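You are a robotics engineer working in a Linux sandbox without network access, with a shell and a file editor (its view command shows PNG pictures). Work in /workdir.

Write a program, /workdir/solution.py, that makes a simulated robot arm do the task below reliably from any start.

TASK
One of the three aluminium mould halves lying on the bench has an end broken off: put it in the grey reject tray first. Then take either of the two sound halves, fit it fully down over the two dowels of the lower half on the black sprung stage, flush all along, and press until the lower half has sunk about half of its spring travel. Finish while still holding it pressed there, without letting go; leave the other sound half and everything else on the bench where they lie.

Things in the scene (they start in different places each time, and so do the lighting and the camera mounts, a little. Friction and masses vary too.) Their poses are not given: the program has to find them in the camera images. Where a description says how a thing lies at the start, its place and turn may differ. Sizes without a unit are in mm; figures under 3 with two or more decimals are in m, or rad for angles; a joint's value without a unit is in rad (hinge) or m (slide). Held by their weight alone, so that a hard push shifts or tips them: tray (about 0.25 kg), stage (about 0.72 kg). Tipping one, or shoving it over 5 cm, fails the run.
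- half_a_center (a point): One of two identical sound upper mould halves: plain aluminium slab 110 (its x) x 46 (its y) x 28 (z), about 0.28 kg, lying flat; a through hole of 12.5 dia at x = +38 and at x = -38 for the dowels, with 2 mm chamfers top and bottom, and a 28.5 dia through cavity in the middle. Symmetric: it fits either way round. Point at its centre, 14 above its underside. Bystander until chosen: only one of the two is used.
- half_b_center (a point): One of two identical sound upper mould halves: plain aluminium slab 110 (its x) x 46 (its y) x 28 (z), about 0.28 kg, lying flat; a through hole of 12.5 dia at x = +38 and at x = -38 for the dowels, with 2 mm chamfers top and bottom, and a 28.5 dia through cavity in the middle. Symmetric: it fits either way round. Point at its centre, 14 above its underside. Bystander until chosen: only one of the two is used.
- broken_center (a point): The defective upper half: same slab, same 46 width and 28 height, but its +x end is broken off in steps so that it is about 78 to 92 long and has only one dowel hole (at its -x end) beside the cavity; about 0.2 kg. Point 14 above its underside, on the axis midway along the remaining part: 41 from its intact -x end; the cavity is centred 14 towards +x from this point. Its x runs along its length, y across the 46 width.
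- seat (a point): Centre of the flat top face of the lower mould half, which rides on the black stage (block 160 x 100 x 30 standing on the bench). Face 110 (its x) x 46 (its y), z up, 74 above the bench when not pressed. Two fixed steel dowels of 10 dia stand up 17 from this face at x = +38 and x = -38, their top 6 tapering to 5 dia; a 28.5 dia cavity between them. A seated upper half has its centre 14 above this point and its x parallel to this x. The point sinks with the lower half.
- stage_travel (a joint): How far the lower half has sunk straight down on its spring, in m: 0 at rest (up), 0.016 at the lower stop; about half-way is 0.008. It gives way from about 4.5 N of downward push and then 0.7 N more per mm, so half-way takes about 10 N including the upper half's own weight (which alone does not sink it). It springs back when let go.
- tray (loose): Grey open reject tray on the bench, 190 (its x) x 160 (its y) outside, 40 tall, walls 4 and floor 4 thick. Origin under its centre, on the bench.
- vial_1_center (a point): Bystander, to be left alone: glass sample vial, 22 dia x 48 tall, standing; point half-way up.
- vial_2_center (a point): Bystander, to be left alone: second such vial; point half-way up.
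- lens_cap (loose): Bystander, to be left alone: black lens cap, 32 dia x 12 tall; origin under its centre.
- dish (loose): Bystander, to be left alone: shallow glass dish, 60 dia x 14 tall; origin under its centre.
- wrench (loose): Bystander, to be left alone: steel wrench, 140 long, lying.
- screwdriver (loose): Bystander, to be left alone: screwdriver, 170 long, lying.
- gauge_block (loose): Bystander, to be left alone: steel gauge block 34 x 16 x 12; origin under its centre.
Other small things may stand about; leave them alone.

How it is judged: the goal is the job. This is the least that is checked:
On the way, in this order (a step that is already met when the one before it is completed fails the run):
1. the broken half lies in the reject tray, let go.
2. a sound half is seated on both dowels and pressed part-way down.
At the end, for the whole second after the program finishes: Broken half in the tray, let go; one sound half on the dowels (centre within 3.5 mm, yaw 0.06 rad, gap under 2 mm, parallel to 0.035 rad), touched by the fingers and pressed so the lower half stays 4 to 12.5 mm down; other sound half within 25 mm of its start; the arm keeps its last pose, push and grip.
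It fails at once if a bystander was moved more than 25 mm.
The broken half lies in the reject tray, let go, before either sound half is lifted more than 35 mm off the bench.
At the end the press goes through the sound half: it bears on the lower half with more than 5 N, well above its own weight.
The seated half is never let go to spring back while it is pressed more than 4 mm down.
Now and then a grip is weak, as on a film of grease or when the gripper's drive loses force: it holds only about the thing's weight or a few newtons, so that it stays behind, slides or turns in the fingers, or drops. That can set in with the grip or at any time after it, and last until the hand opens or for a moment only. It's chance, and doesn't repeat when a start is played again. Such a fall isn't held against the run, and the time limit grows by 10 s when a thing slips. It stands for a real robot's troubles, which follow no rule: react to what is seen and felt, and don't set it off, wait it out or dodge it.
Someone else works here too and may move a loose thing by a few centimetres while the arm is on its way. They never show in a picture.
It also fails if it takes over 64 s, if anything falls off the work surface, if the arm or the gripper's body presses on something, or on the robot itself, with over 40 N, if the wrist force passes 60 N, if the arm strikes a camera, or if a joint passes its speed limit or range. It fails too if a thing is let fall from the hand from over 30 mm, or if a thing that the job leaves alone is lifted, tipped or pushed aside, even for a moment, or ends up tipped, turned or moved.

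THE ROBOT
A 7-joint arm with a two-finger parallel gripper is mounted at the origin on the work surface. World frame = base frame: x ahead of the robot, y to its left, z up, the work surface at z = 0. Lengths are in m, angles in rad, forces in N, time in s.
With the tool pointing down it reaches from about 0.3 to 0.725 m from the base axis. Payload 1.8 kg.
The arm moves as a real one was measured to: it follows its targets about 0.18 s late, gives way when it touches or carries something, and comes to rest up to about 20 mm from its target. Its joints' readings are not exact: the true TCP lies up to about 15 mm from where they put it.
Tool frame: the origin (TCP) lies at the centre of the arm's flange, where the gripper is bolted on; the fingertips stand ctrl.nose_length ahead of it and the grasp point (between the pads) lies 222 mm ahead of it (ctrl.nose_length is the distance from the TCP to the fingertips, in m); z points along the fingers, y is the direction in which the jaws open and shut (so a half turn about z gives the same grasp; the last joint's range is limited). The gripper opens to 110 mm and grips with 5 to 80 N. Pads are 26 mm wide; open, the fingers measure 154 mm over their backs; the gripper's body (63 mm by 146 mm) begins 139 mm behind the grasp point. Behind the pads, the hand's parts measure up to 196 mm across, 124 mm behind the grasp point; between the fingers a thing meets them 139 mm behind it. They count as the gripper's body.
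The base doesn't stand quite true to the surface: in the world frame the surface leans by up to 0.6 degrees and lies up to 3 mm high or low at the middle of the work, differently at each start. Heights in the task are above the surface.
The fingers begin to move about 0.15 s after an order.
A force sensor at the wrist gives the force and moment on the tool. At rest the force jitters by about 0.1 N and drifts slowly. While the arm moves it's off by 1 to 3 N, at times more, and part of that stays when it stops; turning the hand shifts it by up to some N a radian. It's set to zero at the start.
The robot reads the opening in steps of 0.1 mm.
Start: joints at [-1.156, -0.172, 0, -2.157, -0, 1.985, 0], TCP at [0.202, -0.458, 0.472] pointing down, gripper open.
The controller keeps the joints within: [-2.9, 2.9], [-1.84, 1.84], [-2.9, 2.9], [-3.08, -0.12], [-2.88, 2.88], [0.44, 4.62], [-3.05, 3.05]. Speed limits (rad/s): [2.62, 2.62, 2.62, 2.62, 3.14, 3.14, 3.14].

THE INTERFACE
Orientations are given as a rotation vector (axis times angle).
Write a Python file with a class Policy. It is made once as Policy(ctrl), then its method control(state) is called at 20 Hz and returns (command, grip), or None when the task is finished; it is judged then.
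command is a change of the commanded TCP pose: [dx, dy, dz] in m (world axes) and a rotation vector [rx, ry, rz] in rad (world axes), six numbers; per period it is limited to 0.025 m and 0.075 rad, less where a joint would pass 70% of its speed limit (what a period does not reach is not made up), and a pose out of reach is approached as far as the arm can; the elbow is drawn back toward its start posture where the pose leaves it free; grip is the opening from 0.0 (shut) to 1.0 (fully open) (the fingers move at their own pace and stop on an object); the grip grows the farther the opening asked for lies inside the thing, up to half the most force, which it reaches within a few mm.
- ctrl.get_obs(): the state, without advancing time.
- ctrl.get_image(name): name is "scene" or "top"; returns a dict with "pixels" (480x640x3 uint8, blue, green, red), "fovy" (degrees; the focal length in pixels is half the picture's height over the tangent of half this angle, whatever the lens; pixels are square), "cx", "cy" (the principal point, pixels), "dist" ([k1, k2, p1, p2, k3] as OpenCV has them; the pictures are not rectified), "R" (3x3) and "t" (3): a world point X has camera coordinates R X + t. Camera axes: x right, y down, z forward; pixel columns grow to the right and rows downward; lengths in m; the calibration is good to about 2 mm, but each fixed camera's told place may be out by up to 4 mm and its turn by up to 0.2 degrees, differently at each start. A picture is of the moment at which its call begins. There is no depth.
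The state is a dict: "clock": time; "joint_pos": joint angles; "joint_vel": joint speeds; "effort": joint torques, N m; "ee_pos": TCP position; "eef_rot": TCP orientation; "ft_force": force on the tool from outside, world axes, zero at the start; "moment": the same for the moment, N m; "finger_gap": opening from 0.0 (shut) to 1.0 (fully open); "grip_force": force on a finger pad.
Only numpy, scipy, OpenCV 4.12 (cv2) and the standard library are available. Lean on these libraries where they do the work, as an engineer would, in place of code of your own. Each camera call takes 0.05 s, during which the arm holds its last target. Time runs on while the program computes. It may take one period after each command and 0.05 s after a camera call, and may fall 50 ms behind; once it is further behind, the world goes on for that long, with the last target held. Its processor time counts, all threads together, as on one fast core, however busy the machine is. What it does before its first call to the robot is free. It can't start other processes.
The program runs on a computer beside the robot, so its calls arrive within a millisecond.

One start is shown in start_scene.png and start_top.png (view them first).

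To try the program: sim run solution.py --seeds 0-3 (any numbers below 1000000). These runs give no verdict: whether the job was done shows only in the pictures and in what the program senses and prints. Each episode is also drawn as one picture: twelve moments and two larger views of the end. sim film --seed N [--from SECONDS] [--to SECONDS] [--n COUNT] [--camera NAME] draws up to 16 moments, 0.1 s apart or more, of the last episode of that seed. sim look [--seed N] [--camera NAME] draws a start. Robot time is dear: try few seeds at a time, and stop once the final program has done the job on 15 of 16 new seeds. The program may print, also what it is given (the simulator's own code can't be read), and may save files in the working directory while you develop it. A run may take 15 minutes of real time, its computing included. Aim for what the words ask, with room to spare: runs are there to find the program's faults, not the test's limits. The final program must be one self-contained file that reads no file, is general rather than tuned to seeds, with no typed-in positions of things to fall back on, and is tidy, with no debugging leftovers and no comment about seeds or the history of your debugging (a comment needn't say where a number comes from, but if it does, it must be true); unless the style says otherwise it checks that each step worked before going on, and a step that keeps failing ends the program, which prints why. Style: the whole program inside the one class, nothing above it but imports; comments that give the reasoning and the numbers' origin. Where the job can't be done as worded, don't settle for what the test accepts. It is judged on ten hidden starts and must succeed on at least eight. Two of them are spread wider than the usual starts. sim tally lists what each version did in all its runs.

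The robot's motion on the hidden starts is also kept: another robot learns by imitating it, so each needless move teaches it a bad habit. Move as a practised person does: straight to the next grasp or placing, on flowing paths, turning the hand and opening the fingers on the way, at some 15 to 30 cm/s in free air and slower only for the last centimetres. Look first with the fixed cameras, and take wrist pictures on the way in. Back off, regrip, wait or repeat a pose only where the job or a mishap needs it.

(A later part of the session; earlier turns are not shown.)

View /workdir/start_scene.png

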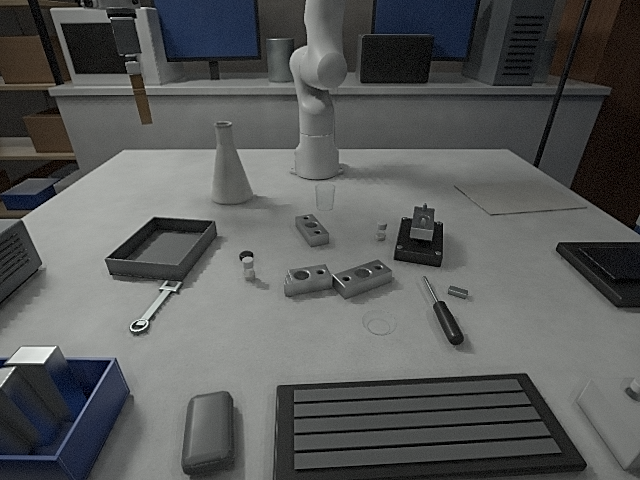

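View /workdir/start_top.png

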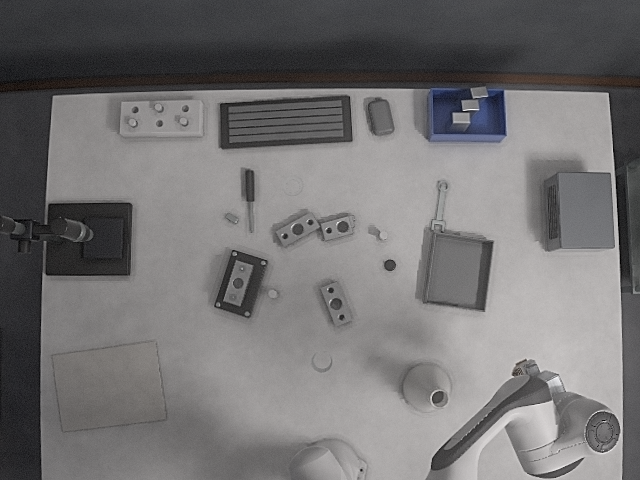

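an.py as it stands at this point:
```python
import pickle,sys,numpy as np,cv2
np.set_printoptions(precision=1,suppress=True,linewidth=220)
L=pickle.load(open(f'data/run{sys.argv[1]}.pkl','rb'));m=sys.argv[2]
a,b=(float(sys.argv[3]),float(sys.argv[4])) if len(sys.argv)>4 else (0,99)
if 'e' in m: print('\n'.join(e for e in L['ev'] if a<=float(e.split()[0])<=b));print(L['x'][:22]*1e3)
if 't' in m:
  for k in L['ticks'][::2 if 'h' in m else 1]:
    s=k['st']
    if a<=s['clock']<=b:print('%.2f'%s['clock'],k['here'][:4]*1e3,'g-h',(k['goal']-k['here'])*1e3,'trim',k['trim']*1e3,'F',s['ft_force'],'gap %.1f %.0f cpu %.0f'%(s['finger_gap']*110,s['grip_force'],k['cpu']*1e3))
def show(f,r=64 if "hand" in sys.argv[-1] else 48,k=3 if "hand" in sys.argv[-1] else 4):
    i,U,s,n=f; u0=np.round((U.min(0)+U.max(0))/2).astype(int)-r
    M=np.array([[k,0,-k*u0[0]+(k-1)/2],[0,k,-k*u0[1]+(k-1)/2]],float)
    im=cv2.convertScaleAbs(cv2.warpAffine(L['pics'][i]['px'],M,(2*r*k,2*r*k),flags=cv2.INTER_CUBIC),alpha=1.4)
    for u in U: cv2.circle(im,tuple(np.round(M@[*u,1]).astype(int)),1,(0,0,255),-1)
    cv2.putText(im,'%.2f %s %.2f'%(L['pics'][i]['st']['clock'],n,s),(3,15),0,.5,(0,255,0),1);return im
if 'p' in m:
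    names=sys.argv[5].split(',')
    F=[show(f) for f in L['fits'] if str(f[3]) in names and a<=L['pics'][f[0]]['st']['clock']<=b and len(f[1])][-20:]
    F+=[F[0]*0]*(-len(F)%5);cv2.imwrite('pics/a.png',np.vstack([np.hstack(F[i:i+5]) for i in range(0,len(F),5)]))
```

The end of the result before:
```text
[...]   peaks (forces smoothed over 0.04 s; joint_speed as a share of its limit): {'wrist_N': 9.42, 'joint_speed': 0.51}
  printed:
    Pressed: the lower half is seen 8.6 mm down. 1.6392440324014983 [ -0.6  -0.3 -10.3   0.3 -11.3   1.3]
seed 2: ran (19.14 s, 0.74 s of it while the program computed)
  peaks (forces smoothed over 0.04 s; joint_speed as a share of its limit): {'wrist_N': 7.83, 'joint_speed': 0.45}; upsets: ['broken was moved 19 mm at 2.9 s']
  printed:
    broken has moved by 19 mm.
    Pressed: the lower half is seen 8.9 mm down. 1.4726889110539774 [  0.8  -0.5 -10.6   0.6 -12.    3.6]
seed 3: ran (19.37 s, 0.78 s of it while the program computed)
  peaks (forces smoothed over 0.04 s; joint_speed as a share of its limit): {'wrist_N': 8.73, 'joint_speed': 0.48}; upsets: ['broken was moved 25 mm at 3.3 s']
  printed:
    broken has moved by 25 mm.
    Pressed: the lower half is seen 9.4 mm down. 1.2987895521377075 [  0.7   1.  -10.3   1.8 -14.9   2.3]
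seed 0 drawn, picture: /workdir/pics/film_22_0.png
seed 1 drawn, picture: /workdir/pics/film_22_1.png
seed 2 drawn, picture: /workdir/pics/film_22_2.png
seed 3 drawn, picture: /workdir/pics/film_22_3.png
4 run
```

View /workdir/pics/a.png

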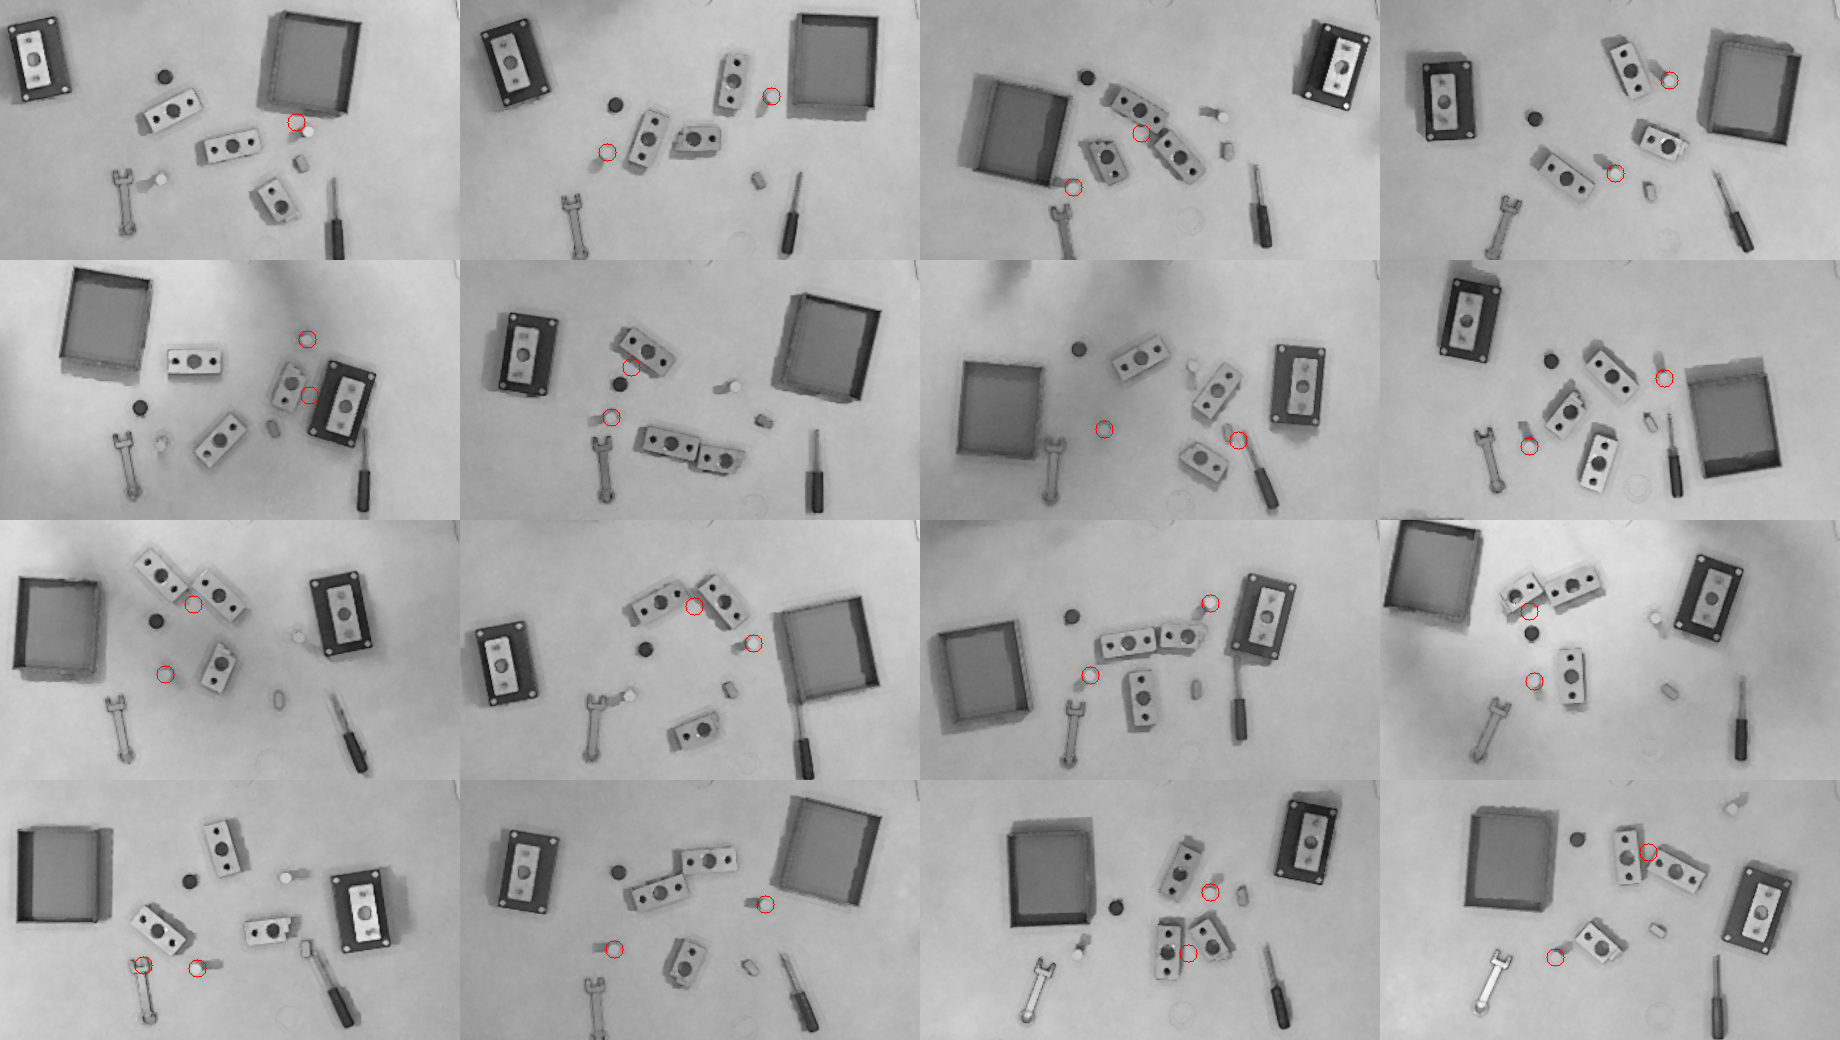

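```bash
cd /workdir; python3 an.py 3 e; python3 an.py 3 th 2.4 20
```

```text
0.20 see 0 top stage [-0.3  4.  57.8] score 1.41 / 1.41 surp 0.14 
0.20 see 0 top tray [ 6.2 -0.6  9.4] score 0.99 / 0.99 surp 0.13 
0.20 see 0 top broken [ 0.9  0.6 29.5] score 1.39 / 1.39 surp 0.06 
0.20 see 0 top half_a [  0.    0.  -33.9] score 1.32 / 1.32 surp 0.07 
0.20 see 0 top half_b [  0.3  -0.3 -22.8] score 0.97 / 0.97 surp 0.05 
0.20 see 1 scene stage [6.6 7.9 4.2] score 1.00 / 1.00 surp 1.47 
0.20 see 1 scene broken [-1.8 -3.5 10.8] score 1.10 / 1.10 surp 1.79 
0.20 see 1 scene half_a [ 3.1 -1.2 15.2] score 0.81 / 0.81 surp 2.18 
0.20 see 1 scene half_b [ 0.7 -0.2  6.6] score 0.92 / 0.92 surp 0.78 
0.20 see 1 scene tray [0.  2.3 6.2] score 1.05 / 1.05 surp 0.60 
0.20 see 0 top hand [-1.2 -2.8] score 1.90 / 0.00 surp 0.42 
2.61 see 2 scene hand [ 2.3 -2.8] score 0.32 / 0.00 surp 0.59 
2.61 see 2 scene hand [1.  3.7 7.4] score 1.02 / 0.00 surp 1.46 
2.61 see 2 scene broken [-0.4 -0.3  0. ] score 1.10 / 1.10 surp 0.54 
2.86 see 3 scene hand [1.1 0.5 0. ] score 1.06 / 0.00 surp 1.23 
2.86 see 3 scene broken [-0.4  0.   0. ] score 1.10 / 1.10 surp 0.40 
3.11 see 4 top hand [0.4 0.4] score 1.82 / 0.00 surp 0.39 
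3.36 see 5 scene hand [ 2.2  0.4 -6.4] score 1.16 / 0.00 surp 1.89 
3.36 see 5 scene broken [0. 0. 0.] score 1.10 / 1.10 surp 0.00 
3.61 see 6 scene hand [0.6 0.  0. ] score 1.12 / 0.00 surp 0.74 
3.61 see 6 scene broken [0. 0. 0.] score 1.08 / 1.10 surp 0.00 
3.92 see 7 top hand [0.8 0.4] score 1.72 / 0.00 surp 0.84 
4.17 see 8 scene hand [0.  1.4 3.1] score 1.13 / 0.00 surp 1.85 
4.17 see 8 scene broken [0. 0. 0.] score 1.10 / 1.10 surp 0.00 
4.42 see 9 scene hand [ 0.  -0.7  0. ] score 1.19 / 0.00 surp 1.11 
4.42 see 9 scene broken [0. 0. 0.] score 1.11 / 1.10 surp 0.00 
4.67 see 10 top hand [0.2 0. ] score 1.71 / 0.00 surp 0.22 
4.92 see 11 scene hand [-0.4  0.9  0. ] score 1.11 / 0.00 surp 1.40 
4.92 see 11 scene broken [-0.4  0.   0. ] score 1.15 / 1.10 surp 0.40 
5.17 see 12 scene hand [-0.4  1.8  0. ] score 1.12 / 0.00 surp 2.77 
5.17 see 12 scene broken [ 0.  -0.3  0. ] score 1.18 / 1.10 surp 0.33 
6.27 see 13 top hand [0.5 0. ] score 1.74 / 0.00 surp 0.46 
6.52 see 14 scene hand [-0.4  1.9  0. ] score 1.06 / 0.00 surp 2.96 
6.52 see 14 scene tray [-0.5  1.   6.2] score 1.04 / 1.05 surp 0.31 
6.52 see 14 scene held [ 1.  -1.6  7.1] score 0.85 / 0.00 surp 2.06 [ 2.2  0.2  5.4 -0.2 -2.9 -0.2]
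6.77 see 15 scene hand [-0.2  0.4  3.4] score 1.20 / 0.00 surp 0.85 
6.77 see 15 scene tray [0.  0.3 0. ] score 1.04 / 1.05 surp 0.09 
6.77 see 15 scene held [-16.  213.3] score 0.61 / 0.00 surp 2.79 [ 3.1  0.2  5.9 -0.1 -4.4 -0.1]
7.08 see 16 top hand [0.2 0. ] score 1.78 / 0.00 surp 0.25 
7.33 see 17 scene hand [-0.4 -0.8  7.1] score 1.12 / 0.00 surp 1.61 
7.33 see 17 scene tray [-0.4  0.   3. ] score 1.13 / 1.05 surp 0.11 
7.33 see 17 scene held [-0.5  0.  -6.9] score 1.21 / 0.00 surp 1.05 [ 3.   0.3  5.7 -0.2 -6.  -0. ]
7.58 see 18 scene hand [-0.2 -0.7  0. ] score 1.42 / 0.00 surp 1.12 
7.58 see 18 scene tray [-0.8  0.8 -6. ] score 1.06 / 1.05 surp 0.27 
7.58 see 18 scene held [-0.7  0.3 21.5] score 1.05 / 0.00 surp 2.12 [ 2.9  0.3  5.4 -0.3 -1.9 -0.2]
7.83 see 19 top hand [-0.4  0.2] score 1.64 / 0.00 surp 0.53 
8.07 see 20 scene hand [ 0.  -0.2  0. ] score 1.50 / 0.00 surp 0.36 
8.07 see 20 scene tray [-0.8  0.5  0. ] score 1.06 / 1.05 surp 0.20 
8.07 see 20 scene held [ 0.3  1.  34.4] score 0.98 / 0.00 surp 3.23 [ 2.8  0.2  5.1 -0.2  2.6 -0.3]
9.82 see 21 scene hand [-0.3 -0.8  0. ] score 1.23 / 0.00 surp 1.12 
9.82 see 21 scene half_a [ 1.1 -0.3  0. ] score 0.78 / 0.81 surp 0.85 
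10.07 see 22 top hand [-0.2 -0.4] score 1.63 / 0.00 surp 0.57 
10.32 see 23 scene hand [-0.2  0.   3.4] score 1.60 / 0.00 surp 0.51 
10.32 see 23 scene half_a [0.6 0.  0. ] score 0.83 / 0.81 surp 0.43 
10.57 see 24 scene hand [0.  0.2 0. ] score 1.41 / 0.00 surp 0.37 
10.57 see 24 scene half_a [0.6 0.  0. ] score 0.81 / 0.81 surp 0.43 
10.82 see 25 top hand [-0.2  0.2] score 1.60 / 0.00 surp 0.36 
11.07 see 26 scene hand [0.  0.7 0. ] score 1.63 / 0.00 surp 1.08 
11.07 see 26 scene half_a [0. 0. 0.] score 0.66 / 0.81 surp 0.00 
11.32 see 27 scene hand [ 0.   0.5 -6.5] score 1.54 / 0.00 surp 0.88 
11.32 see 27 scene half_a [ 0.6 -0.3  0. ] score 0.70 / 0.81 surp 0.54 
11.57 see 28 top hand [0. 0.] score 1.74 / 0.00 surp 0.00 
11.82 see 29 scene hand [ 0.   0.  -3.4] score 1.47 / 0.00 surp 0.27 
11.82 see 29 scene half_a [0.  0.3 0. ] score 0.76 / 0.81 surp 0.36 
12.07 see 30 scene hand [ 0.  -0.3 -3.5] score 1.44 / 0.00 surp 0.47 
12.07 see 30 scene half_a [0. 0. 0.] score 0.75 / 0.81 surp 0.00 
12.32 see 31 top hand [0. 0.] score 1.67 / 0.00 surp 0.00 
13.47 see 32 scene hand [ 0.   0.2 -3.7] score 1.26 / 0.00 surp 0.44 
13.47 see 32 scene stage [0.  0.5 4.6] score 1.13 / 1.00 surp 0.75 
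13.47 see 32 scene held [-0.5  0.   0. ] score 0.84 / 0.00 surp 0.63 [ 1.9 -0.1  2.5  0.1 -9.  -0. ]
13.72 see 33 scene hand [-0.3  0.8  0. ] score 1.35 / 0.00 surp 1.15 
13.72 see 33 scene stage [0. 0. 0.] score 1.14 / 1.00 surp 0.00 
13.72 see 33 scene held [-0.3  0.  -9. ] score 0.98 / 0.00 surp 0.72 [  1.8  -0.1   2.6   0.1 -10.2   0.2]
13.97 see 34 top hand [-0.4  0.4] score 1.70 / 0.00 surp 0.71 
14.22 see 35 scene hand [ 0.2  0.7 -3.3] score 1.35 / 0.00 surp 1.16 
14.22 see 35 scene stage [0.  0.3 0. ] score 1.14 / 1.00 surp 0.34 
14.22 see 35 scene held [ -0.5   0.3 -25.9] score 0.86 / 0.00 surp 1.92 [  1.6  -0.3   2.5   0.2 -12.7   0.7]
14.47 see 36 scene hand [ 0.5  1.  -3.3] score 1.35 / 0.00 surp 1.61 
14.47 see 36 scene stage [0. 0. 0.] score 1.13 / 1.00 surp 0.00 
14.47 see 36 scene held [ 0.5  0.3 -8.7] score 0.96 / 0.00 surp 0.93 [  1.6  -0.3   2.5   0.2 -13.7   0.8]
14.72 see 37 top hand [0.2 0. ] score 1.72 / 0.00 surp 0.26 
14.97 see 38 scene hand [0.  1.  6.1] score 1.30 / 0.00 surp 1.64 
14.97 see 38 scene stage [0. 0. 0.] score 1.14 / 1.00 surp 0.00 
14.97 see 38 scene held [ 2.1  0.5 24.5] score 0.88 / 0.00 surp 3.85 [  0.8   0.2   2.   -0.1 -14.3   0.5]
15.22 see 39 scene hand [-0.7  0.2 -3.2] score 1.04 / 0.00 surp 1.07 
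15.22 see 39 scene stage [0. 0. 0.] score 1.17 / 1.00 surp 0.00 
15.22 see 39 scene held [ 0.   0.5 17.2] score 0.81 / 0.00 surp 1.24 [  0.7   0.2   1.8  -0.2 -14.3   0.2]
15.47 see 40 top hand [0.9 0. ] score 1.88 / 0.00 surp 0.95 
[ 3.   7.1  6.6 -1.4 18.2  6.1 10.3  1.1  1.1  0.1  0.9  0.6 -1.3 -1.5 -1.   1.6  1.   3.   3.1  1.2  5.4  3.9]
2.41 [  524.4  -731.7   186.6 -1412.6] g-h [  65.2  911.9  -66.3 -560.7   -3.6    0.7] trim [ 1.4 -7.9  3.5  2.5 -3.   4.1] F [-0.5 -1.4  2.4] gap 62.0 0 cpu 5
2.51 [  528.6  -679.6   182.4 -1444.3] g-h [  60.9  859.8  -62.  -529.    -1.7   -0.4] trim [ 1.6 -8.8  3.7  2.6 -3.1  4.2] F [-0.7 -1.4 -0.2] gap 62.0 0 cpu 3
2.66 [  532.2  -597.4   171.9 -1494. ] g-h [  57.7  776.8  -51.5 -479.4    0.2   -6.1] trim [  2.1 -10.4   4.1   2.9  -2.4   3.9] F [ 2.6  0.7 -2.8] gap 62.0 0 cpu 4
2.76 [  534.1  -550.4   167.3 -1520.2] g-h [  55.8  729.8  -46.9 -453.2   -2.3   -6.3] trim [  2.7 -10.8   4.4   2.1  -2.1   3.6] F [ 0.  -0.3  0. ] gap 62.0 0 cpu 4
2.91 [  542.7  -468.7   163.4 -1573.7] g-h [  47.6  647.9  -43.  -399.8   -4.    -3. ] trim [ 3.5 -9.9  4.5  1.6 -3.3  3.6] F [-0.4  0.5 -2.6] gap 62.0 0 cpu 5
3.01 [  547.8  -417.7   160.2 -1601.3] g-h [  42.4  597.   -39.8 -372.2   -3.6   -1.6] trim [ 3.8 -9.1  4.3  0.4 -4.2  3.8] F [-0.7 -1.4  0.1] gap 62.0 0 cpu 3
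3.16 [  552.7  -335.4   151.3 -1658. ] g-h [  37.6  515.2  -30.9 -315.5   -1.     2.4] trim [ 4.3 -8.3  4.3 -0.  -4.4  4.8] F [-0.5  1.4 -1.5] gap 62.0 0 cpu 7
3.26 [  554.5  -284.1   146.  -1684.8] g-h [  35.8  463.8  -25.6 -288.7   -2.6    2.7] trim [ 4.8 -7.9  4.5 -1.  -4.6  5.4] F [ 0.5 -0.4 -0.8] gap 62.0 0 cpu 3
3.41 [  564.8  -199.1   142.2 -1737.7] g-h [  25.9  378.6  -21.8 -235.5    2.8   -4.3] trim [ 5.3 -7.8  4.5 -1.6 -5.2  6.2] F [ 0.4  1.  -0.4] gap 62.0 0 cpu 7
3.51 [  569.9  -153.    139.7 -1763.5] g-h [  20.8  332.5  -19.3 -209.7    2.    -5.5] trim [ 5.4 -7.7  4.3 -2.6 -5.6  6.5] F [-0.1  0.1  1.5] gap 62.0 0 cpu 3
3.72 [  573.7   -63.1   130.3 -1818.6] g-h [   8.7  282.8  -10.  -154.6   -0.4   -1.6] trim [ 5.5 -7.5  4.4 -3.3 -5.7  7.3] F [ 1.   1.6 -0.2] gap 62.0 0 cpu 4
3.82 [  573.9   -35.5   127.9 -1837.1] g-h [   8.5  255.2   -7.5 -136.    -2.6   -1.5] trim [ 5.9 -6.4  4.5 -5.3 -6.   7.5] F [ 1.4 -1.2  0.1] gap 62.0 0 cpu 4
3.97 [  576.7    27.5   124.9 -1887.4] g-h [  5.7 192.7  -4.6 -85.8  -0.8  -4.4] trim [ 6.7 -4.8  4.5 -5.1 -6.   7.2] F [ 0.3 -0.9  0.4] gap 62.0 0 cpu 6
4.07 [  577.2    77.3   124.9 -1906.7] g-h [  5.3 142.9 -65.3 -66.4  -0.1  -6.2] trim [ 7.1 -4.2  4.3 -4.8 -5.7  6.7] F [ 1.1 -1.8  0.2] gap 62.0 0 cpu 5
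4.22 [  578.    145.4   123.8 -1929.4] g-h [  4.4  74.4 -64.  -43.6  -0.1   1.8] trim [ 7.2 -4.3  3.6 -4.3 -5.1  6.6] F [ 1.9  1.7 -0.2] gap 62.0 0 cpu 4
4.32 [  579.8   174.2   122.  -1939.7] g-h [  2.5  45.6 -62.2 -33.3   0.3   3.5] trim [ 7.1 -5.   3.2 -4.7 -4.6  6.9] F [0.1 0.3 0.1] gap 62.0 0 cpu 4
4.47 [  582.5   197.9   112.3 -1957.4] g-h [ -0.1  22.  -52.6 -15.7   2.6   3.9] trim [ 6.8 -5.6  3.  -5.1 -3.6  7.8] F [0.3 0.9 1. ] gap 62.0 0 cpu 2
4.57 [  584.    205.2   100.8 -1965.4] g-h [ -1.6  14.7 -41.2  -7.7   3.1   2.7] trim [ 6.4 -5.3  2.7 -5.3 -3.   8.2] F [-0.1  0.8  1.3] gap 62.0 0 cpu 4
4.72 [  584.7   210.7    76.1 -1973.8] g-h [ -2.3   9.3 -71.5   0.8   1.9  -0. ] trim [ 5.7 -3.7  2.2 -5.3 -2.1  8.4] F [ 0.3  0.9 -1.5] gap 62.0 0 cpu 20
4.82 [  583.6   213.9    62.3 -1975.2] g-h [ -1.2   6.1 -57.6   2.2  -4.5  -4.8] trim [ 5.5 -2.8  2.4 -5.2 -2.5  7.9] F [-0.4  0.6 -2. ] gap 62.0 0 cpu 4
4.97 [  581.9   213.8    54.  -1976. ] g-h [  0.3   6.2 -49.4   2.9  -8.8  -4.7] trim [ 5.4 -1.7  3.3 -4.9 -4.3  6.3] F [-0.8 -0.7 -0.9] gap 62.0 0 cpu 8
5.07 [  582.7   213.5    53.5 -1975.7] g-h [ -0.5   6.5 -48.8   2.6  -6.   -2.5] trim [ 5.4 -0.8  3.9 -4.7 -5.3  5.6] F [ 0.8 -0.9  0.1] gap 62.0 0 cpu 8
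5.22 [  584.    214.     48.2 -1976.3] g-h [ -1.9   5.4 -43.5   2.9   0.6   1.6] trim [ 5.1  0.3  3.9 -4.2 -5.3  5.4] F [-0.2 -1.1 -0.1] gap 62.0 0 cpu 6
5.32 [  583.7   215.5    40.6 -1975.7] g-h [ -1.6   3.9 -35.9   2.4   2.1   2.6] trim [ 4.8  0.9  3.5 -3.9 -5.   5.4] F [ 0.6 -1.1  0.9] gap 62.0 0 cpu 4
5.42 [  583.2   216.5    29.7 -1975.4] g-h [ -1.1   2.9 -25.1   2.    3.1   2.7] trim [ 4.6  1.3  3.  -3.7 -4.5  5.5] F [-0.1  0.2  0.4] gap 62.0 0 cpu 4
5.52 [  582.2   217.9    17.8 -1974.7] g-h [ -0.1   1.5 -13.2   1.3   0.9   0.7] trim [ 4.6  1.5  2.8 -3.6 -4.3  5.5] F [-0.5 -0.1 -1.3] gap 62.0 0 cpu 4
5.62 [  581.4   219.5     8.  -1975.2] g-h [ 0.7 -0.1 -3.4  1.9 -2.9 -2.2] trim [ 4.6  1.5  2.9 -3.4 -4.5  5.1] F [ 0.4 -0.2 -1.2] gap 62.0 0 cpu 6
5.72 [  580.1   220.4     2.4 -1975.6] g-h [ 2.  -0.9  2.3  2.3 -7.5 -3.1] trim [ 4.8  1.3  3.3 -3.3 -5.5  4.4] F [-0.3  0.5 -0.4] gap 62.0 0 cpu 2
5.82 [  579.7   219.3     1.8 -1975.3] g-h [ 2.4  0.1  2.9  2.  -8.1 -0.7] trim [ 5.   1.2  3.5 -3.1 -6.1  4.2] F [ 2.6 -2.4 -2.4] gap 52.9 2 cpu 0
5.92 [  580.1   218.5     2.  -1975. ] g-h [ 2.   0.9 77.   1.7 -6.6  1.5] trim [ 5.3  1.3  3.9 -2.9 -7.1  4.3] F [-0.2 -0.1 -1.2] gap 43.7 40 cpu 1
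6.02 [  580.1   218.6     2.  -1974.5] g-h [ 2.   0.8 77.   1.2 -6.1  3.6] trim [ 5.5  1.4  4.3 -2.8 -8.1  4.7] F [ 0.1 -0.3 -1.5] gap 43.7 40 cpu 0
6.12 [  580.3   219.      2.4 -1975.7] g-h [ 1.8  0.5 76.5  2.4 -5.8  3.2] trim [ 5.8  1.5  4.7 -2.5 -8.9  5.1] F [ 0.1 -0.5 -3. ] gap 43.7 40 cpu 1
6.27 [  580.8   221.2     9.9 -1976.8] g-h [ -18.2  322.6   69.1 1192.4  -12.5   -3.6] trim [  6.2   1.2   5.4  -1.8 -11.1   5. ] F [-0.8  0.9 -4.4] gap 43.7 40 cpu 34
6.37 [  582.8   221.3    23.2 -1976.6] g-h [ -20.2  322.5   55.8 1192.2  -13.6   -5.7] trim [  6.2   0.9   6.   -1.3 -12.9   4.5] F [ 0.   0.9 -4. ] gap 43.7 40 cpu 3
6.52 [  583.9   221.6    50.6 -1971. ] g-h [ -20.   319.6   28.3 1186.8  -11.4   -3.1] trim [  5.8   0.6   6.9  -1.8 -14.6   4. ] F [-1.2 -1.3 -3.2] gap 43.7 40 cpu 87
6.62 [  583.6   225.5    69.1 -1953.9] g-h [ -19.7  315.7    9.8 1169.7   -3.8   -0.7] trim [  5.5   0.4   7.5  -2.6 -14.7   4. ] F [ 0.4 -0.  -0.3] gap 43.7 40 cpu 4
6.83 [  583.4   249.6    84.  -1856. ] g-h [ -18.9  290.1   -5.  1071.7    6.9    3.2] trim [  4.7   0.2   6.6  -5.6 -11.3   5.4] F [-0.4 -0.1 -2.4] gap 43.7 40 cpu 138
6.92 [  581.    262.5    82.2 -1823.6] g-h [ -16.6  277.1   -3.2 1039.2    2.8    4. ] trim [ 4.5  0.4  6.1 -4.3 -9.8  6.2] F [ 0.6 -0.1 -2.4] gap 43.7 40 cpu 3
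7.08 [  577.3   288.2    78.9 -1696.2] g-h [-12.9 251.5   0.1 911.9  -2.9   3.6] trim [ 4.7  1.9  5.9 -1.9 -9.3  7.5] F [ 0.8 -2.  -2.2] gap 43.7 40 cpu 36
7.17 [  576.2   315.6    77.3 -1608.7] g-h [-11.8 224.2   1.6 824.4  -3.6   1.4] trim [ 4.9  2.5  6.1 -1.  -9.3  8. ] F [-1.  -0.7 -3.5] gap 43.7 40 cpu 4
7.33 [  574.6   362.     76.3 -1450.7] g-h [-10.3 178.7   2.7 666.3  -7.   -3.6] trim [ 5.   2.   6.7 -0.4 -9.7  7.9] F [-0.1 -1.5 -2.2] gap 43.7 40 cpu 82
7.42 [  573.5   393.1    76.1 -1358.4] g-h [ -9.2 147.5   2.9 574.   -8.9  -4.9] trim [  5.    1.    7.1  -0.2 -10.4   7.6] F [-0.   1.7 -3.1] gap 43.7 40 cpu 4
7.58 [  571.9   433.3    76.9 -1209.1] g-h [ -7.5 108.7   2.1 424.9  -4.   -2. ] trim [  4.8  -0.6   7.7   0.2 -11.3   6.9] F [ 0.2  0.2 -3.2] gap 43.7 40 cpu 85
7.67 [  570.6   457.9    77.5 -1124.2] g-h [ -6.3  84.1 -27.2 340.   -2.2  -1.5] trim [  4.7  -1.7   8.    0.5 -11.7   6.6] F [-0.8 -0.8 -2.3] gap 43.7 40 cpu 4
7.83 [ 568.5  490.    78.3 -993.1] g-h [ -4.1  52.  -27.9 208.9  -0.   -0.3] trim [  4.5  -2.8   8.2   1.1 -12.    6. ] F [-0.9 -1.5 -1.8] gap 43.7 40 cpu 37
7.92 [ 567.7  508.7   77.8 -928.8] g-h [ -3.3  33.3 -27.4 144.6   1.9  -1.7] trim [  4.3  -3.5   8.4   1.8 -12.    5.5] F [-1.5  0.1 -0.8] gap 43.7 40 cpu 4
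8.07 [ 566.8  525.6   73.1 -851.3] g-h [ -2.5  16.5 -22.2  67.3  11.6   3. ] trim [  4.   -3.7   8.3   3.2 -10.7   5.1] F [ 0.4 -0.3 -1.7] gap 43.7 40 cpu 76
8.18 [ 565.   533.3   67.2 -818.4] g-h [ -0.8   8.8 -54.2  34.3  12.2   4.2] trim [ 4.  -3.3  8.   4.  -9.4  5.1] F [-0.2 -0.7 -2.8] gap 43.7 40 cpu 2
8.28 [ 563.8  539.    60.6 -798.3] g-h [  0.5   3.1 -47.6  14.3   9.4   3. ] trim [ 4.1 -3.1  7.6  4.8 -8.4  5.1] F [-1.7  0.8 -2.3] gap 43.7 40 cpu 5
8.38 [ 563.2  541.2   54.  -788.8] g-h [  1.1   0.8 -41.1   4.8   4.2   2.3] trim [ 4.3 -2.9  7.3  5.3 -8.2  4.8] F [-0.4 -0.4 -2.1] gap 43.7 40 cpu 3
8.47 [ 563.5  540.4   47.7 -786.3] g-h [  0.8   1.7 -34.8   2.2   2.    1.7] trim [ 4.4 -2.8  7.3  5.3 -8.3  4.7] F [-0.2 -0.2 -1.9] gap 43.7 40 cpu 0
8.57 [ 564.4  537.6   40.6 -786.5] g-h [ -0.2   4.5 -27.6   2.4   4.5   1.8] trim [ 4.4 -2.3  7.4  5.5 -7.9  4.6] F [ 1.  -0.2 -2.1] gap 43.7 40 cpu 3
8.68 [ 564.4  535.8   31.7 -785.1] g-h [ -0.1   6.3 -21.3   1.    6.2   2.3] trim [ 4.3 -1.5  7.5  5.5 -7.1  4.8] F [ 0.1 -0.1 -1.8] gap 43.7 40 cpu 3
8.78 [ 563.8  536.3   22.4 -784.7] g-h [  0.5   5.8 -14.4   0.6   4.3   1.8] trim [ 4.3 -0.7  7.5  5.4 -6.4  5. ] F [-0.6  0.3 -2.9] gap 43.7 40 cpu 4
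8.88 [ 563.3  538.4   14.  -784.2] g-h [ 0.9  3.7 -8.6  0.1  0.6  1. ] trim [ 4.4 -0.2  7.5  5.3 -6.3  5. ] F [-0.6 -0.7 -3.3] gap 43.7 40 cpu 0
8.97 [ 562.5  540.3    7.8 -783.5] g-h [ 1.8  1.8 -4.8 -0.5 -3.3  0.9] trim [ 4.6  0.1  7.7  5.1 -6.7  5. ] F [ 1.  -0.5 -3.1] gap 43.7 40 cpu 0
9.07 [ 562.5  540.7    5.  -782.6] g-h [ 1.8  1.4 -4.6 -1.4 -3.2  1.9] trim [ 4.9  0.2  7.9  4.9 -7.3  5.1] F [-1.2 -0.3  1. ] gap 43.7 40 cpu 4
9.18 [ 563.3  540.3    5.  -781.5] g-h [ 0.9  1.7  0.  -2.6 -0.2  3.1] trim [ 5.   0.3  8.   4.7 -7.4  5.2] F [-1.  -0.5  2.2] gap 43.7 40 cpu 3
9.28 [ 563.8  540.2    5.1 -780.5] g-h [ 0.5  1.9 -0.1 -3.5  1.7  4.2] trim [ 5.   0.3  8.   4.7 -7.4  5.2] F [-2.  -1.   2.8] gap 43.7 40 cpu 1
9.38 [ 564.3  540.     5.3 -780. ] g-h [-0.1  2.  -0.2 -4.   3.3  4.9] trim [ 5.   0.3  8.   4.7 -7.4  5.2] F [-0.7  0.3 -0.5] gap 52.4 0 cpu 3
9.47 [ 565.2  539.3    5.4 -781. ] g-h [-1.   2.8 73.1 -3.1  5.7  4.7] trim [ 4.8  0.7  7.9  4.2 -6.7  5.9] F [-0.4 -0.4 -0.3] gap 60.9 0 cpu 0
9.57 [ 565.3  539.5    5.4 -782.3] g-h [-1.1  2.6 73.1 -1.8  5.4  3.9] trim [ 4.7  1.   7.8  3.9 -5.8  6.5] F [-0.3 -0.3 -0.2] gap 61.8 0 cpu 2
9.68 [ 565.5  540.6    6.6 -781.3] g-h [-1.3  1.5 71.9 -2.8  4.3  1.3] trim [ 4.5  1.3  7.7  3.5 -5.2  6.7] F [-0.4 -0.8 -0.8] gap 62.0 0 cpu 2
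9.82 [ 566.   542.    17.2 -781.6] g-h [-129.5 -445.9   61.3 1190.5   -4.9   -2.3] trim [ 4.1  1.4  7.2  2.9 -5.3  6.7] F [-0.3 -0.5 -1.5] gap 62.0 0 cpu 56
9.93 [ 567.7  542.2   31.6 -781.4] g-h [-131.3 -446.1   46.9 1190.2   -5.9   -2.7] trim [ 3.7  1.5  7.2  2.5 -5.8  6.7] F [ 1.3 -0.2 -0.1] gap 62.0 0 cpu 3
10.07 [ 567.2  539.    59.1 -772. ] g-h [-130.8 -443.1   19.4 1180.9   -2.1   -4.3] trim [ 3.   2.   7.4  1.  -5.9  6.5] F [ 0.8  1.9 -0.6] gap 62.0 0 cpu 34
10.18 [ 566.2  531.5   76.5 -756.4] g-h [-129.7 -435.6    2.  1165.3    3.9   -5.7] trim [ 2.5  2.6  7.1 -0.4 -5.1  6.2] F [-1.3  0.4  1. ] gap 62.0 0 cpu 3
10.32 [ 562.8  512.    87.6 -694.3] g-h [-126.2 -416.    -9.1 1103.1   15.4  -10.7] trim [ 1.6  3.3  6.2 -3.3 -1.8  4.5] F [-1.1 -0.7  0.5] gap 62.0 0 cpu 57
10.43 [ 554.7  492.4   86.1 -648.3] g-h [-118.1 -396.4   -7.6 1057.1    9.1   -7.1] trim [ 1.   3.5  5.6 -4.9  0.1  3.6] F [-2.  -0.7 -0.8] gap 62.0 0 cpu 2
10.57 [ 541.   451.    80.7 -535.5] g-h [-104.2 -355.1   -2.1  944.4   -1.2   -2.8] trim [ 0.5  4.   5.  -7.4  0.5  3.2] F [-0.3  0.7 -1.5] gap 62.0 0 cpu 55
10.68 [ 532.1  417.2   78.2 -466.6] g-h [ -95.3 -321.2    0.3  875.5   -4.8   -1.9] trim [ 0.2  4.6  5.  -8.  -0.   3. ] F [-1.1 -0.5 -2.2] gap 62.0 0 cpu 2
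10.82 [ 518.2  364.    77.3 -321.4] g-h [ -81.3 -268.     1.3  730.2   -5.2   -1.2] trim [-0.4  5.8  5.3 -7.9 -1.3  2.9] F [-1.2  2.1 -0.4] gap 62.0 0 cpu 32
10.93 [ 507.7  325.7   77.8 -236.7] g-h [ -70.8 -229.7    0.7  645.6   -4.8   -1.5] trim [-0.9  6.8  5.4 -7.1 -2.1  2.8] F [-0.5 -0.8  0.2] gap 62.0 0 cpu 4
11.07 [491.6 271.4  79.2 -80. ] g-h [ -54.8 -175.3   -0.7  488.8   -2.4   -0. ] trim [-1.6  8.1  5.4 -5.3 -3.   2.8] F [-0.7  1.3 -1.9] gap 62.0 0 cpu 67
11.18 [480.4 235.3  79.9   5.3] g-h [ -43.6 -139.2   -1.3  403.5   -1.4   -0.6] trim [-1.9  9.   5.3 -3.8 -3.4  2.7] F [-0.1  0.  -1.3] gap 62.0 0 cpu 4
11.32 [465.1 190.5  80.4 144.8] g-h [-28.2 -94.6 -19.8 264.    0.   -3.7] trim [-2.2  9.4  5.  -1.5 -3.8  2. ] F [-1.4  0.  -1. ] gap 62.0 0 cpu 57
11.43 [455.8 162.9  80.4 215. ] g-h [-18.9 -67.  -19.8 193.7   0.8  -4.4] trim [-2.2  9.5  4.8  0.2 -3.9  1.3] F [-0.2 -0.8 -0.4] gap 62.0 0 cpu 4
11.57 [444.8 129.9  78.9 314.5] g-h [ -7.9 -34.  -18.2  94.2   3.4  -2.5] trim [-2.   9.2  4.5  2.4 -3.5  0.6] F [-1.1  0.1  0.5] gap 62.0 0 cpu 35
11.68 [439.4 115.3  75.8 355.5] g-h [ -2.5 -19.5 -15.2  53.2   4.1  -2.9] trim [-1.7  8.7  4.3  3.9 -3.   0.1] F [-1.  -1.4  0.2] gap 62.0 0 cpu 3
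11.82 [435.  106.5  69.1 394.4] g-h [  1.9 -10.2 -63.5  14.4   4.   -3.9] trim [-1.3  7.2  4.   6.2 -2.2 -0.9] F [-0.9 -0.6 -1.5] gap 62.0 0 cpu 63
11.93 [434.1 105.9  66.  404.1] g-h [  2.9  -9.7 -60.4   4.7   0.7  -3. ] trim [-0.9  6.2  3.6  7.  -2.1 -1.4] F [ 0.1 -0.1 -0.2] gap 62.0 0 cpu 1
12.07 [435.5 105.1  61.  410.7] g-h [  1.4  -8.9 -55.3  -1.9   2.6  -2. ] trim [-0.5  4.6  3.   6.8 -1.7 -2. ] F [ 0.  -0.8 -0.2] gap 62.0 0 cpu 58
12.18 [436.  104.6  55.  412.8] g-h [  1.   -8.4 -49.4  -4.    5.9  -1.3] trim [-0.4  3.5  2.7  6.1 -1.  -2.3] F [-0.2 -0.2  0.8] gap 62.0 0 cpu 4
12.32 [435.4 102.9  41.1 414. ] g-h [  1.5  -6.7 -35.5  -5.2   9.5   0.4] trim [-0.1  2.   2.1  4.9  1.  -2.5] F [-0.2  0.1  0.5] gap 62.0 0 cpu 27
12.43 [434.4 101.4  29.9 413.8] g-h [  2.5  -5.2 -24.2  -5.    6.8   1.5] trim [ 0.2  1.   1.8  3.9  2.2 -2.5] F [-0.7 -0.3 -1.2] gap 62.0 0 cpu 4
12.53 [433.9  99.5  19.5 413. ] g-h [  3.   -3.3 -13.9  -4.2   2.1   2.6] trim [ 0.6  0.2  1.5  3.1  2.6 -2.3] F [-0.6 -0.8  0.2] gap 62.0 0 cpu 3
12.62 [433.5  97.2  10.5 411.7] g-h [ 3.4 -1.  -4.8 -2.9 -2.9  4. ] trim [ 1.  -0.2  1.4  2.5  2.3 -2. ] F [-0.5 -0.9 -1. ] gap 62.0 0 cpu 2
12.72 [433.6  94.7   4.6 410. ] g-h [ 3.4  1.5  1.  -1.2 -7.6  5.6] trim [ 1.5 -0.3  1.6  2.1  1.3 -1.4] F [ 0.   0.6 -0.8] gap 62.0 0 cpu 3
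12.82 [433.8  93.6   2.7 408.8] g-h [  3.2   2.6   3.    0.  -10.7   6.1] trim [ 2.  -0.   2.   2.  -0.3 -0.6] F [-0.2 -0.2 -0.8] gap 62.0 0 cpu 4
12.93 [434.7  94.2   2.9 408.3] g-h [  2.3   2.  117.    0.5  -8.2   4.2] trim [ 2.1  0.1  2.2  2.  -0.9 -0.3] F [-0.2  0.3 -3.4] gap 43.6 40 cpu 4
13.03 [434.7  94.7   2.9 408.4] g-h [  2.2   1.5 117.    0.4  -8.1   3.3] trim [ 2.4  0.3  2.6  2.  -2.1  0.1] F [-0.2 -0.2 -2.8] gap 43.6 40 cpu 2
13.12 [434.8  94.9   2.9 408.5] g-h [  2.2   1.3 117.    0.3  -8.1   3.2] trim [ 2.8  0.5  3.   2.  -3.3  0.6] F [-0.6 -0.3 -2.9] gap 43.6 40 cpu 0
13.22 [434.5  95.    3.9 408.4] g-h [  2.4   1.2 116.    0.4  -9.    3. ] trim [ 3.1  0.7  3.4  2.1 -4.6  1. ] F [-0.9 -0.2 -4.2] gap 43.6 40 cpu 1
13.32 [434.1  96.2  10.2 408.6] g-h [  2.9   0.  109.7   0.2 -15.6   2.2] trim [ 3.5  0.8  4.   2.2 -6.6  1.5] F [-1.1 -0.5 -3.9] gap 43.6 40 cpu 4
13.47 [437.   99.7  35.9 409.2] g-h [ 154.1 -687.3   84.  -347.   -12.9   -2.3] trim [  3.8   0.5   4.9   2.2 -10.    1.6] F [ 1.1 -0.4 -4.4] gap 43.6 40 cpu 73
13.57 [440.4 101.7  60.2 411. ] g-h [ 150.8 -689.3   59.7 -348.7   -7.9   -5.7] trim [  3.5   0.    5.5   2.1 -12.2   1.3] F [-1.  -0.5 -5.9] gap 43.6 40 cpu 4
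13.72 [442.3  98.6  96.8 413.6] g-h [ 148.9 -686.    23.1 -351.6    1.5   -7.9] trim [  2.6  -0.4   6.4   1.7 -14.6   0.3] F [-1.3 -0.  -3. ] gap 43.6 40 cpu 79
13.82 [443.8  89.7 115.3 409.1] g-h [ 147.4 -677.1    4.6 -347.    12.    -8.1] trim [  2.   -0.4   6.5   1.5 -14.6  -0.4] F [ 0.2 -1.2 -0.6] gap 43.6 40 cpu 4
13.97 [447.9  61.8 124.5 394.4] g-h [ 143.2 -649.1   -4.6 -332.3   22.3   -4.1] trim [  1.4  -0.5   5.7   1.4 -12.2  -1.1] F [-1.4  1.6 -2.7] gap 43.6 40 cpu 32
14.07 [450.6  34.3 123.4 381.2] g-h [ 140.6 -621.6   -3.5 -319.1   20.3   -2.2] trim [  1.4  -0.6   5.2   1.2 -10.5  -1.3] F [-3.4  1.  -2. ] gap 43.6 40 cpu 4
14.22 [459.5 -21.4 120.1 354.3] g-h [ 131.6 -565.6   -0.2 -292.7   17.4   -2.2] trim [ 2.2 -0.7  4.9  1.  -8.9 -1.6] F [-0.7 -0.6 -3.2] gap 43.6 40 cpu 80
14.32 [469.2 -66.6 118.6 333.3] g-h [ 121.8 -520.5    1.3 -271.6   16.4   -1.4] trim [ 2.8 -0.4  5.   0.8 -8.1 -1.7] F [-0.   0.6 -3.4] gap 43.6 40 cpu 3
14.47 [ 486.2 -142.   117.5  295.7] g-h [ 104.6 -445.2    2.4 -234.2   13.9    1.8] trim [ 3.6  0.5  5.4  0.4 -7.1 -1.3] F [ 0.   0.6 -3.5] gap 43.6 40 cpu 75
14.57 [ 498.7 -197.2  117.6  269.5] g-h [  92.1 -390.     2.3 -208.1   11.1    5.4] trim [ 3.9  1.6  5.6  0.1 -6.8 -0.5] F [ 0.2 -1.9 -2.9] gap 43.6 40 cpu 6
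14.72 [ 516.8 -273.7  117.9  224.3] g-h [  74.  -313.4    2.  -162.8    7.2   -0.2] trim [ 4.5  2.9  6.   0.1 -6.8 -0.1] F [-1.   0.3 -2.1] gap 43.6 40 cpu 32
14.82 [ 529.7 -327.2  118.2  197. ] g-h [  61.1 -259.9    1.7 -135.5    6.4   -0.9] trim [ 4.7  3.9  6.2  0.3 -6.8 -0.2] F [-0.8 -1.1 -2.7] gap 43.6 40 cpu 3
14.97 [ 546.4 -399.9  118.1  155.7] g-h [  44.9 -187.4    1.8  -93.8    2.8   -4.2] trim [ 4.9  4.8  6.5  0.7 -6.9 -0.7] F [-0.5  0.4 -3.1] gap 43.6 40 cpu 68
15.07 [ 557.4 -447.   117.9  132.7] g-h [  33.8 -140.3    2.   -70.8    1.9   -3.3] trim [ 4.9  5.6  6.7  1.  -7.  -1.1] F [-1.1 -2.3 -2.8] gap 43.6 40 cpu 2
15.22 [ 571.7 -505.8  117.8  101. ] g-h [ 19.5 -81.5 -15.1 -38.9   0.9  -3.3] trim [ 4.9  6.6  7.   1.4 -7.3 -1.6] F [-1.7 -1.1 -3.2] gap 43.6 40 cpu 69
15.32 [ 579.7 -537.8  117.7   85.9] g-h [ 11.6 -49.5 -15.  -23.8   0.3  -1.8] trim [ 4.7  7.3  7.3  1.7 -7.6 -1.8] F [-0.9 -1.2 -3.1] gap 43.6 40 cpu 4
15.47 [ 588.9 -568.9  116.6   71. ] g-h [  2.2 -18.3 -13.7  -8.9   2.7   0.5] trim [ 4.4  7.5  7.7  1.7 -7.6 -1.7] F [ 0.  -0.5 -3.1] gap 43.6 40 cpu 26
15.57 [ 591.4 -581.6  114.2   65. ] g-h [ -0.3  -5.6 -11.3  -2.8   0.    2. ] trim [ 4.1  7.5  7.9  1.6 -7.7 -1.3] F [-0.  -1.7 -3.2] gap 43.6 40 cpu 5
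15.68 [ 591.7 -586.4  110.4   61.1] g-h [-0.6 -0.8 -8.2  1.  -1.1  3.7] trim [ 4.   7.4  8.1  1.7 -8.  -0.8] F [ 0.4 -0.3 -3. ] gap 43.6 40 cpu 3
15.78 [ 591.3 -585.8  106.4   61.8] g-h [-0.2 -1.4 -7.7  0.3 -1.8  3.5] trim [ 3.9  7.2  8.2  1.7 -8.3 -0.2] F [ 0.2 -0.2 -3.6] gap 43.6 40 cpu 1
15.88 [ 590.7 -583.   102.7   64.2] g-h [ 0.4 -4.2 -7.6 -2.1 -2.1  1.9] trim [ 4.   6.7  8.3  1.4 -8.7  0.1] F [-0.1 -0.3 -3.5] gap 43.6 40 cpu 0
15.97 [ 590.7 -581.1   99.5   65.6] g-h [ 0.5 -6.1 -7.9 -3.5 -1.4  0.7] trim [ 4.   5.8  8.4  0.8 -8.9  0.3] F [ 0.5 -0.6 -3.3] gap 43.6 40 cpu 0
16.07 [ 590.8 -581.    96.4   65.4] g-h [ 0.3 -6.2 -8.2 -3.3 -0.9 -0. ] trim [ 4.1  4.9  8.5  0.3 -9.1  0.3] F [-1.1  0.1 -4.4] gap 43.6 40 cpu 4
16.18 [ 591.  -582.    93.1   64.3] g-h [ 0.1 -5.2 -8.4 -2.1 -0.2 -0.3] trim [ 4.1  4.   8.6 -0.2 -9.2  0.3] F [ 0.1 -0.6 -3.4] gap 43.6 40 cpu 4
16.27 [ 591.2 -583.9   89.9   62.1] g-h [-0.1 -3.3 -8.7 -0.   0.6 -0.4] trim [ 4.1  3.4  8.6 -0.3 -9.1  0.3] F [-0.4 -0.7 -2.4] gap 43.6 40 cpu 6
16.38 [ 591.2 -586.2   86.7   59.6] g-h [-0.1 -1.  -9.   2.5  0.9 -0.8] trim [ 4.   3.2  8.6 -0.1 -9.   0.2] F [-0.8 -1.1 -2.6] gap 43.6 40 cpu 2
16.48 [ 591.1 -586.8   83.2   58.8] g-h [ 0.  -0.4 -9.1  3.3  1.4 -1.3] trim [ 4.   3.1  8.5  0.3 -8.8 -0. ] F [-0.6 -0.3 -3.1] gap 43.6 40 cpu 1
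16.57 [ 591.1 -586.2   79.6   59.2] g-h [ 0.  -1.  -8.9  2.9  1.7 -1.7] trim [ 4.   2.9  8.5  0.7 -8.6 -0.3] F [-0.7 -1.  -2.8] gap 43.6 40 cpu 2
16.68 [ 591.2 -586.3   76.    58.9] g-h [-0.3 -1.1 -8.4  3.2  2.  -1.9] trim [ 4.   2.8  8.5  0.9 -8.4 -0.4] F [-2.1 -0.5  1. ] gap 43.6 40 cpu 2
16.77 [ 591.3 -586.3   75.    58.6] g-h [ -0.6  -1.3 -10.5   3.6   2.7  -3. ] trim [ 4.   2.8  8.5  0.9 -8.4 -0.4] F [-2.  -0.   2.5] gap 43.6 40 cpu 1
16.88 [ 591.5 -586.5   74.8   58.3] g-h [ -1.1  -1.3 -13.3   3.8   3.9  -3.5] trim [ 4.   2.8  8.5  0.9 -8.4 -0.4] F [-2.   0.3  1.9] gap 43.6 40 cpu 2
16.98 [ 591.7 -586.4   74.2   58.8] g-h [ -1.6  -1.4 -15.7   3.3   5.3  -3.5] trim [ 4.   2.8  8.5  0.9 -8.4 -0.4] F [-1.9  0.4  3.1] gap 43.6 40 cpu 0
17.07 [ 591.7 -586.4   73.1   59.3] g-h [ -1.8  -1.5 -17.5   2.8   7.2  -3.1] trim [ 4.   2.8  8.5  0.9 -8.4 -0.4] F [-1.7  0.3  4.1] gap 43.6 40 cpu 0
17.18 [ 591.7 -586.4   71.8   59.4] g-h [ -2.   -1.5 -19.3   2.7   9.3  -2.7] trim [ 4.   2.8  8.5  0.9 -8.4 -0.4] F [-1.4  0.6  4.3] gap 43.6 40 cpu 2
17.27 [ 591.7 -586.3   70.6   59.8] g-h [ -2.1  -1.7 -20.7   2.3  11.   -2.4] trim [ 4.   2.8  8.5  0.9 -8.4 -0.4] F [-1.4 -0.3  4.9] gap 43.6 40 cpu 1
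17.38 [ 591.7 -586.3   69.3   60.2] g-h [ -2.2  -1.8 -21.    1.9  12.3  -2.2] trim [ 4.   2.8  8.5  0.9 -8.4 -0.4] F [-1.6 -0.1  6.5] gap 43.6 40 cpu 2
17.48 [ 591.8 -586.3   68.    60.8] g-h [ -2.6  -2.  -20.6   1.4  13.2  -2.1] trim [ 4.   2.8  8.5  0.9 -8.4 -0.4] F [-2.   0.2  7. ] gap 43.6 40 cpu 0
17.57 [ 591.8 -586.3   67.2   61.4] g-h [ -3.1  -2.2 -20.1   0.8  13.8  -2.1] trim [ 4.   2.8  8.5  0.9 -8.4 -0.4] F [-2.3  0.5  7.5] gap 43.6 40 cpu 0
17.68 [ 591.8 -586.2   66.9   62.2] g-h [ -3.5  -2.5 -19.6  -0.1  14.5  -2.1] trim [ 4.   2.8  8.5  0.9 -8.4 -0.4] F [-2.   0.1  8.2] gap 43.6 40 cpu 0
17.77 [ 591.8 -586.3   66.6   63. ] g-h [ -3.7  -2.5 -19.   -0.9  14.7  -2.2] trim [ 4.   2.8  8.5  0.9 -8.4 -0.4] F [-1.8  0.7  8.1] gap 43.6 40 cpu 2
```

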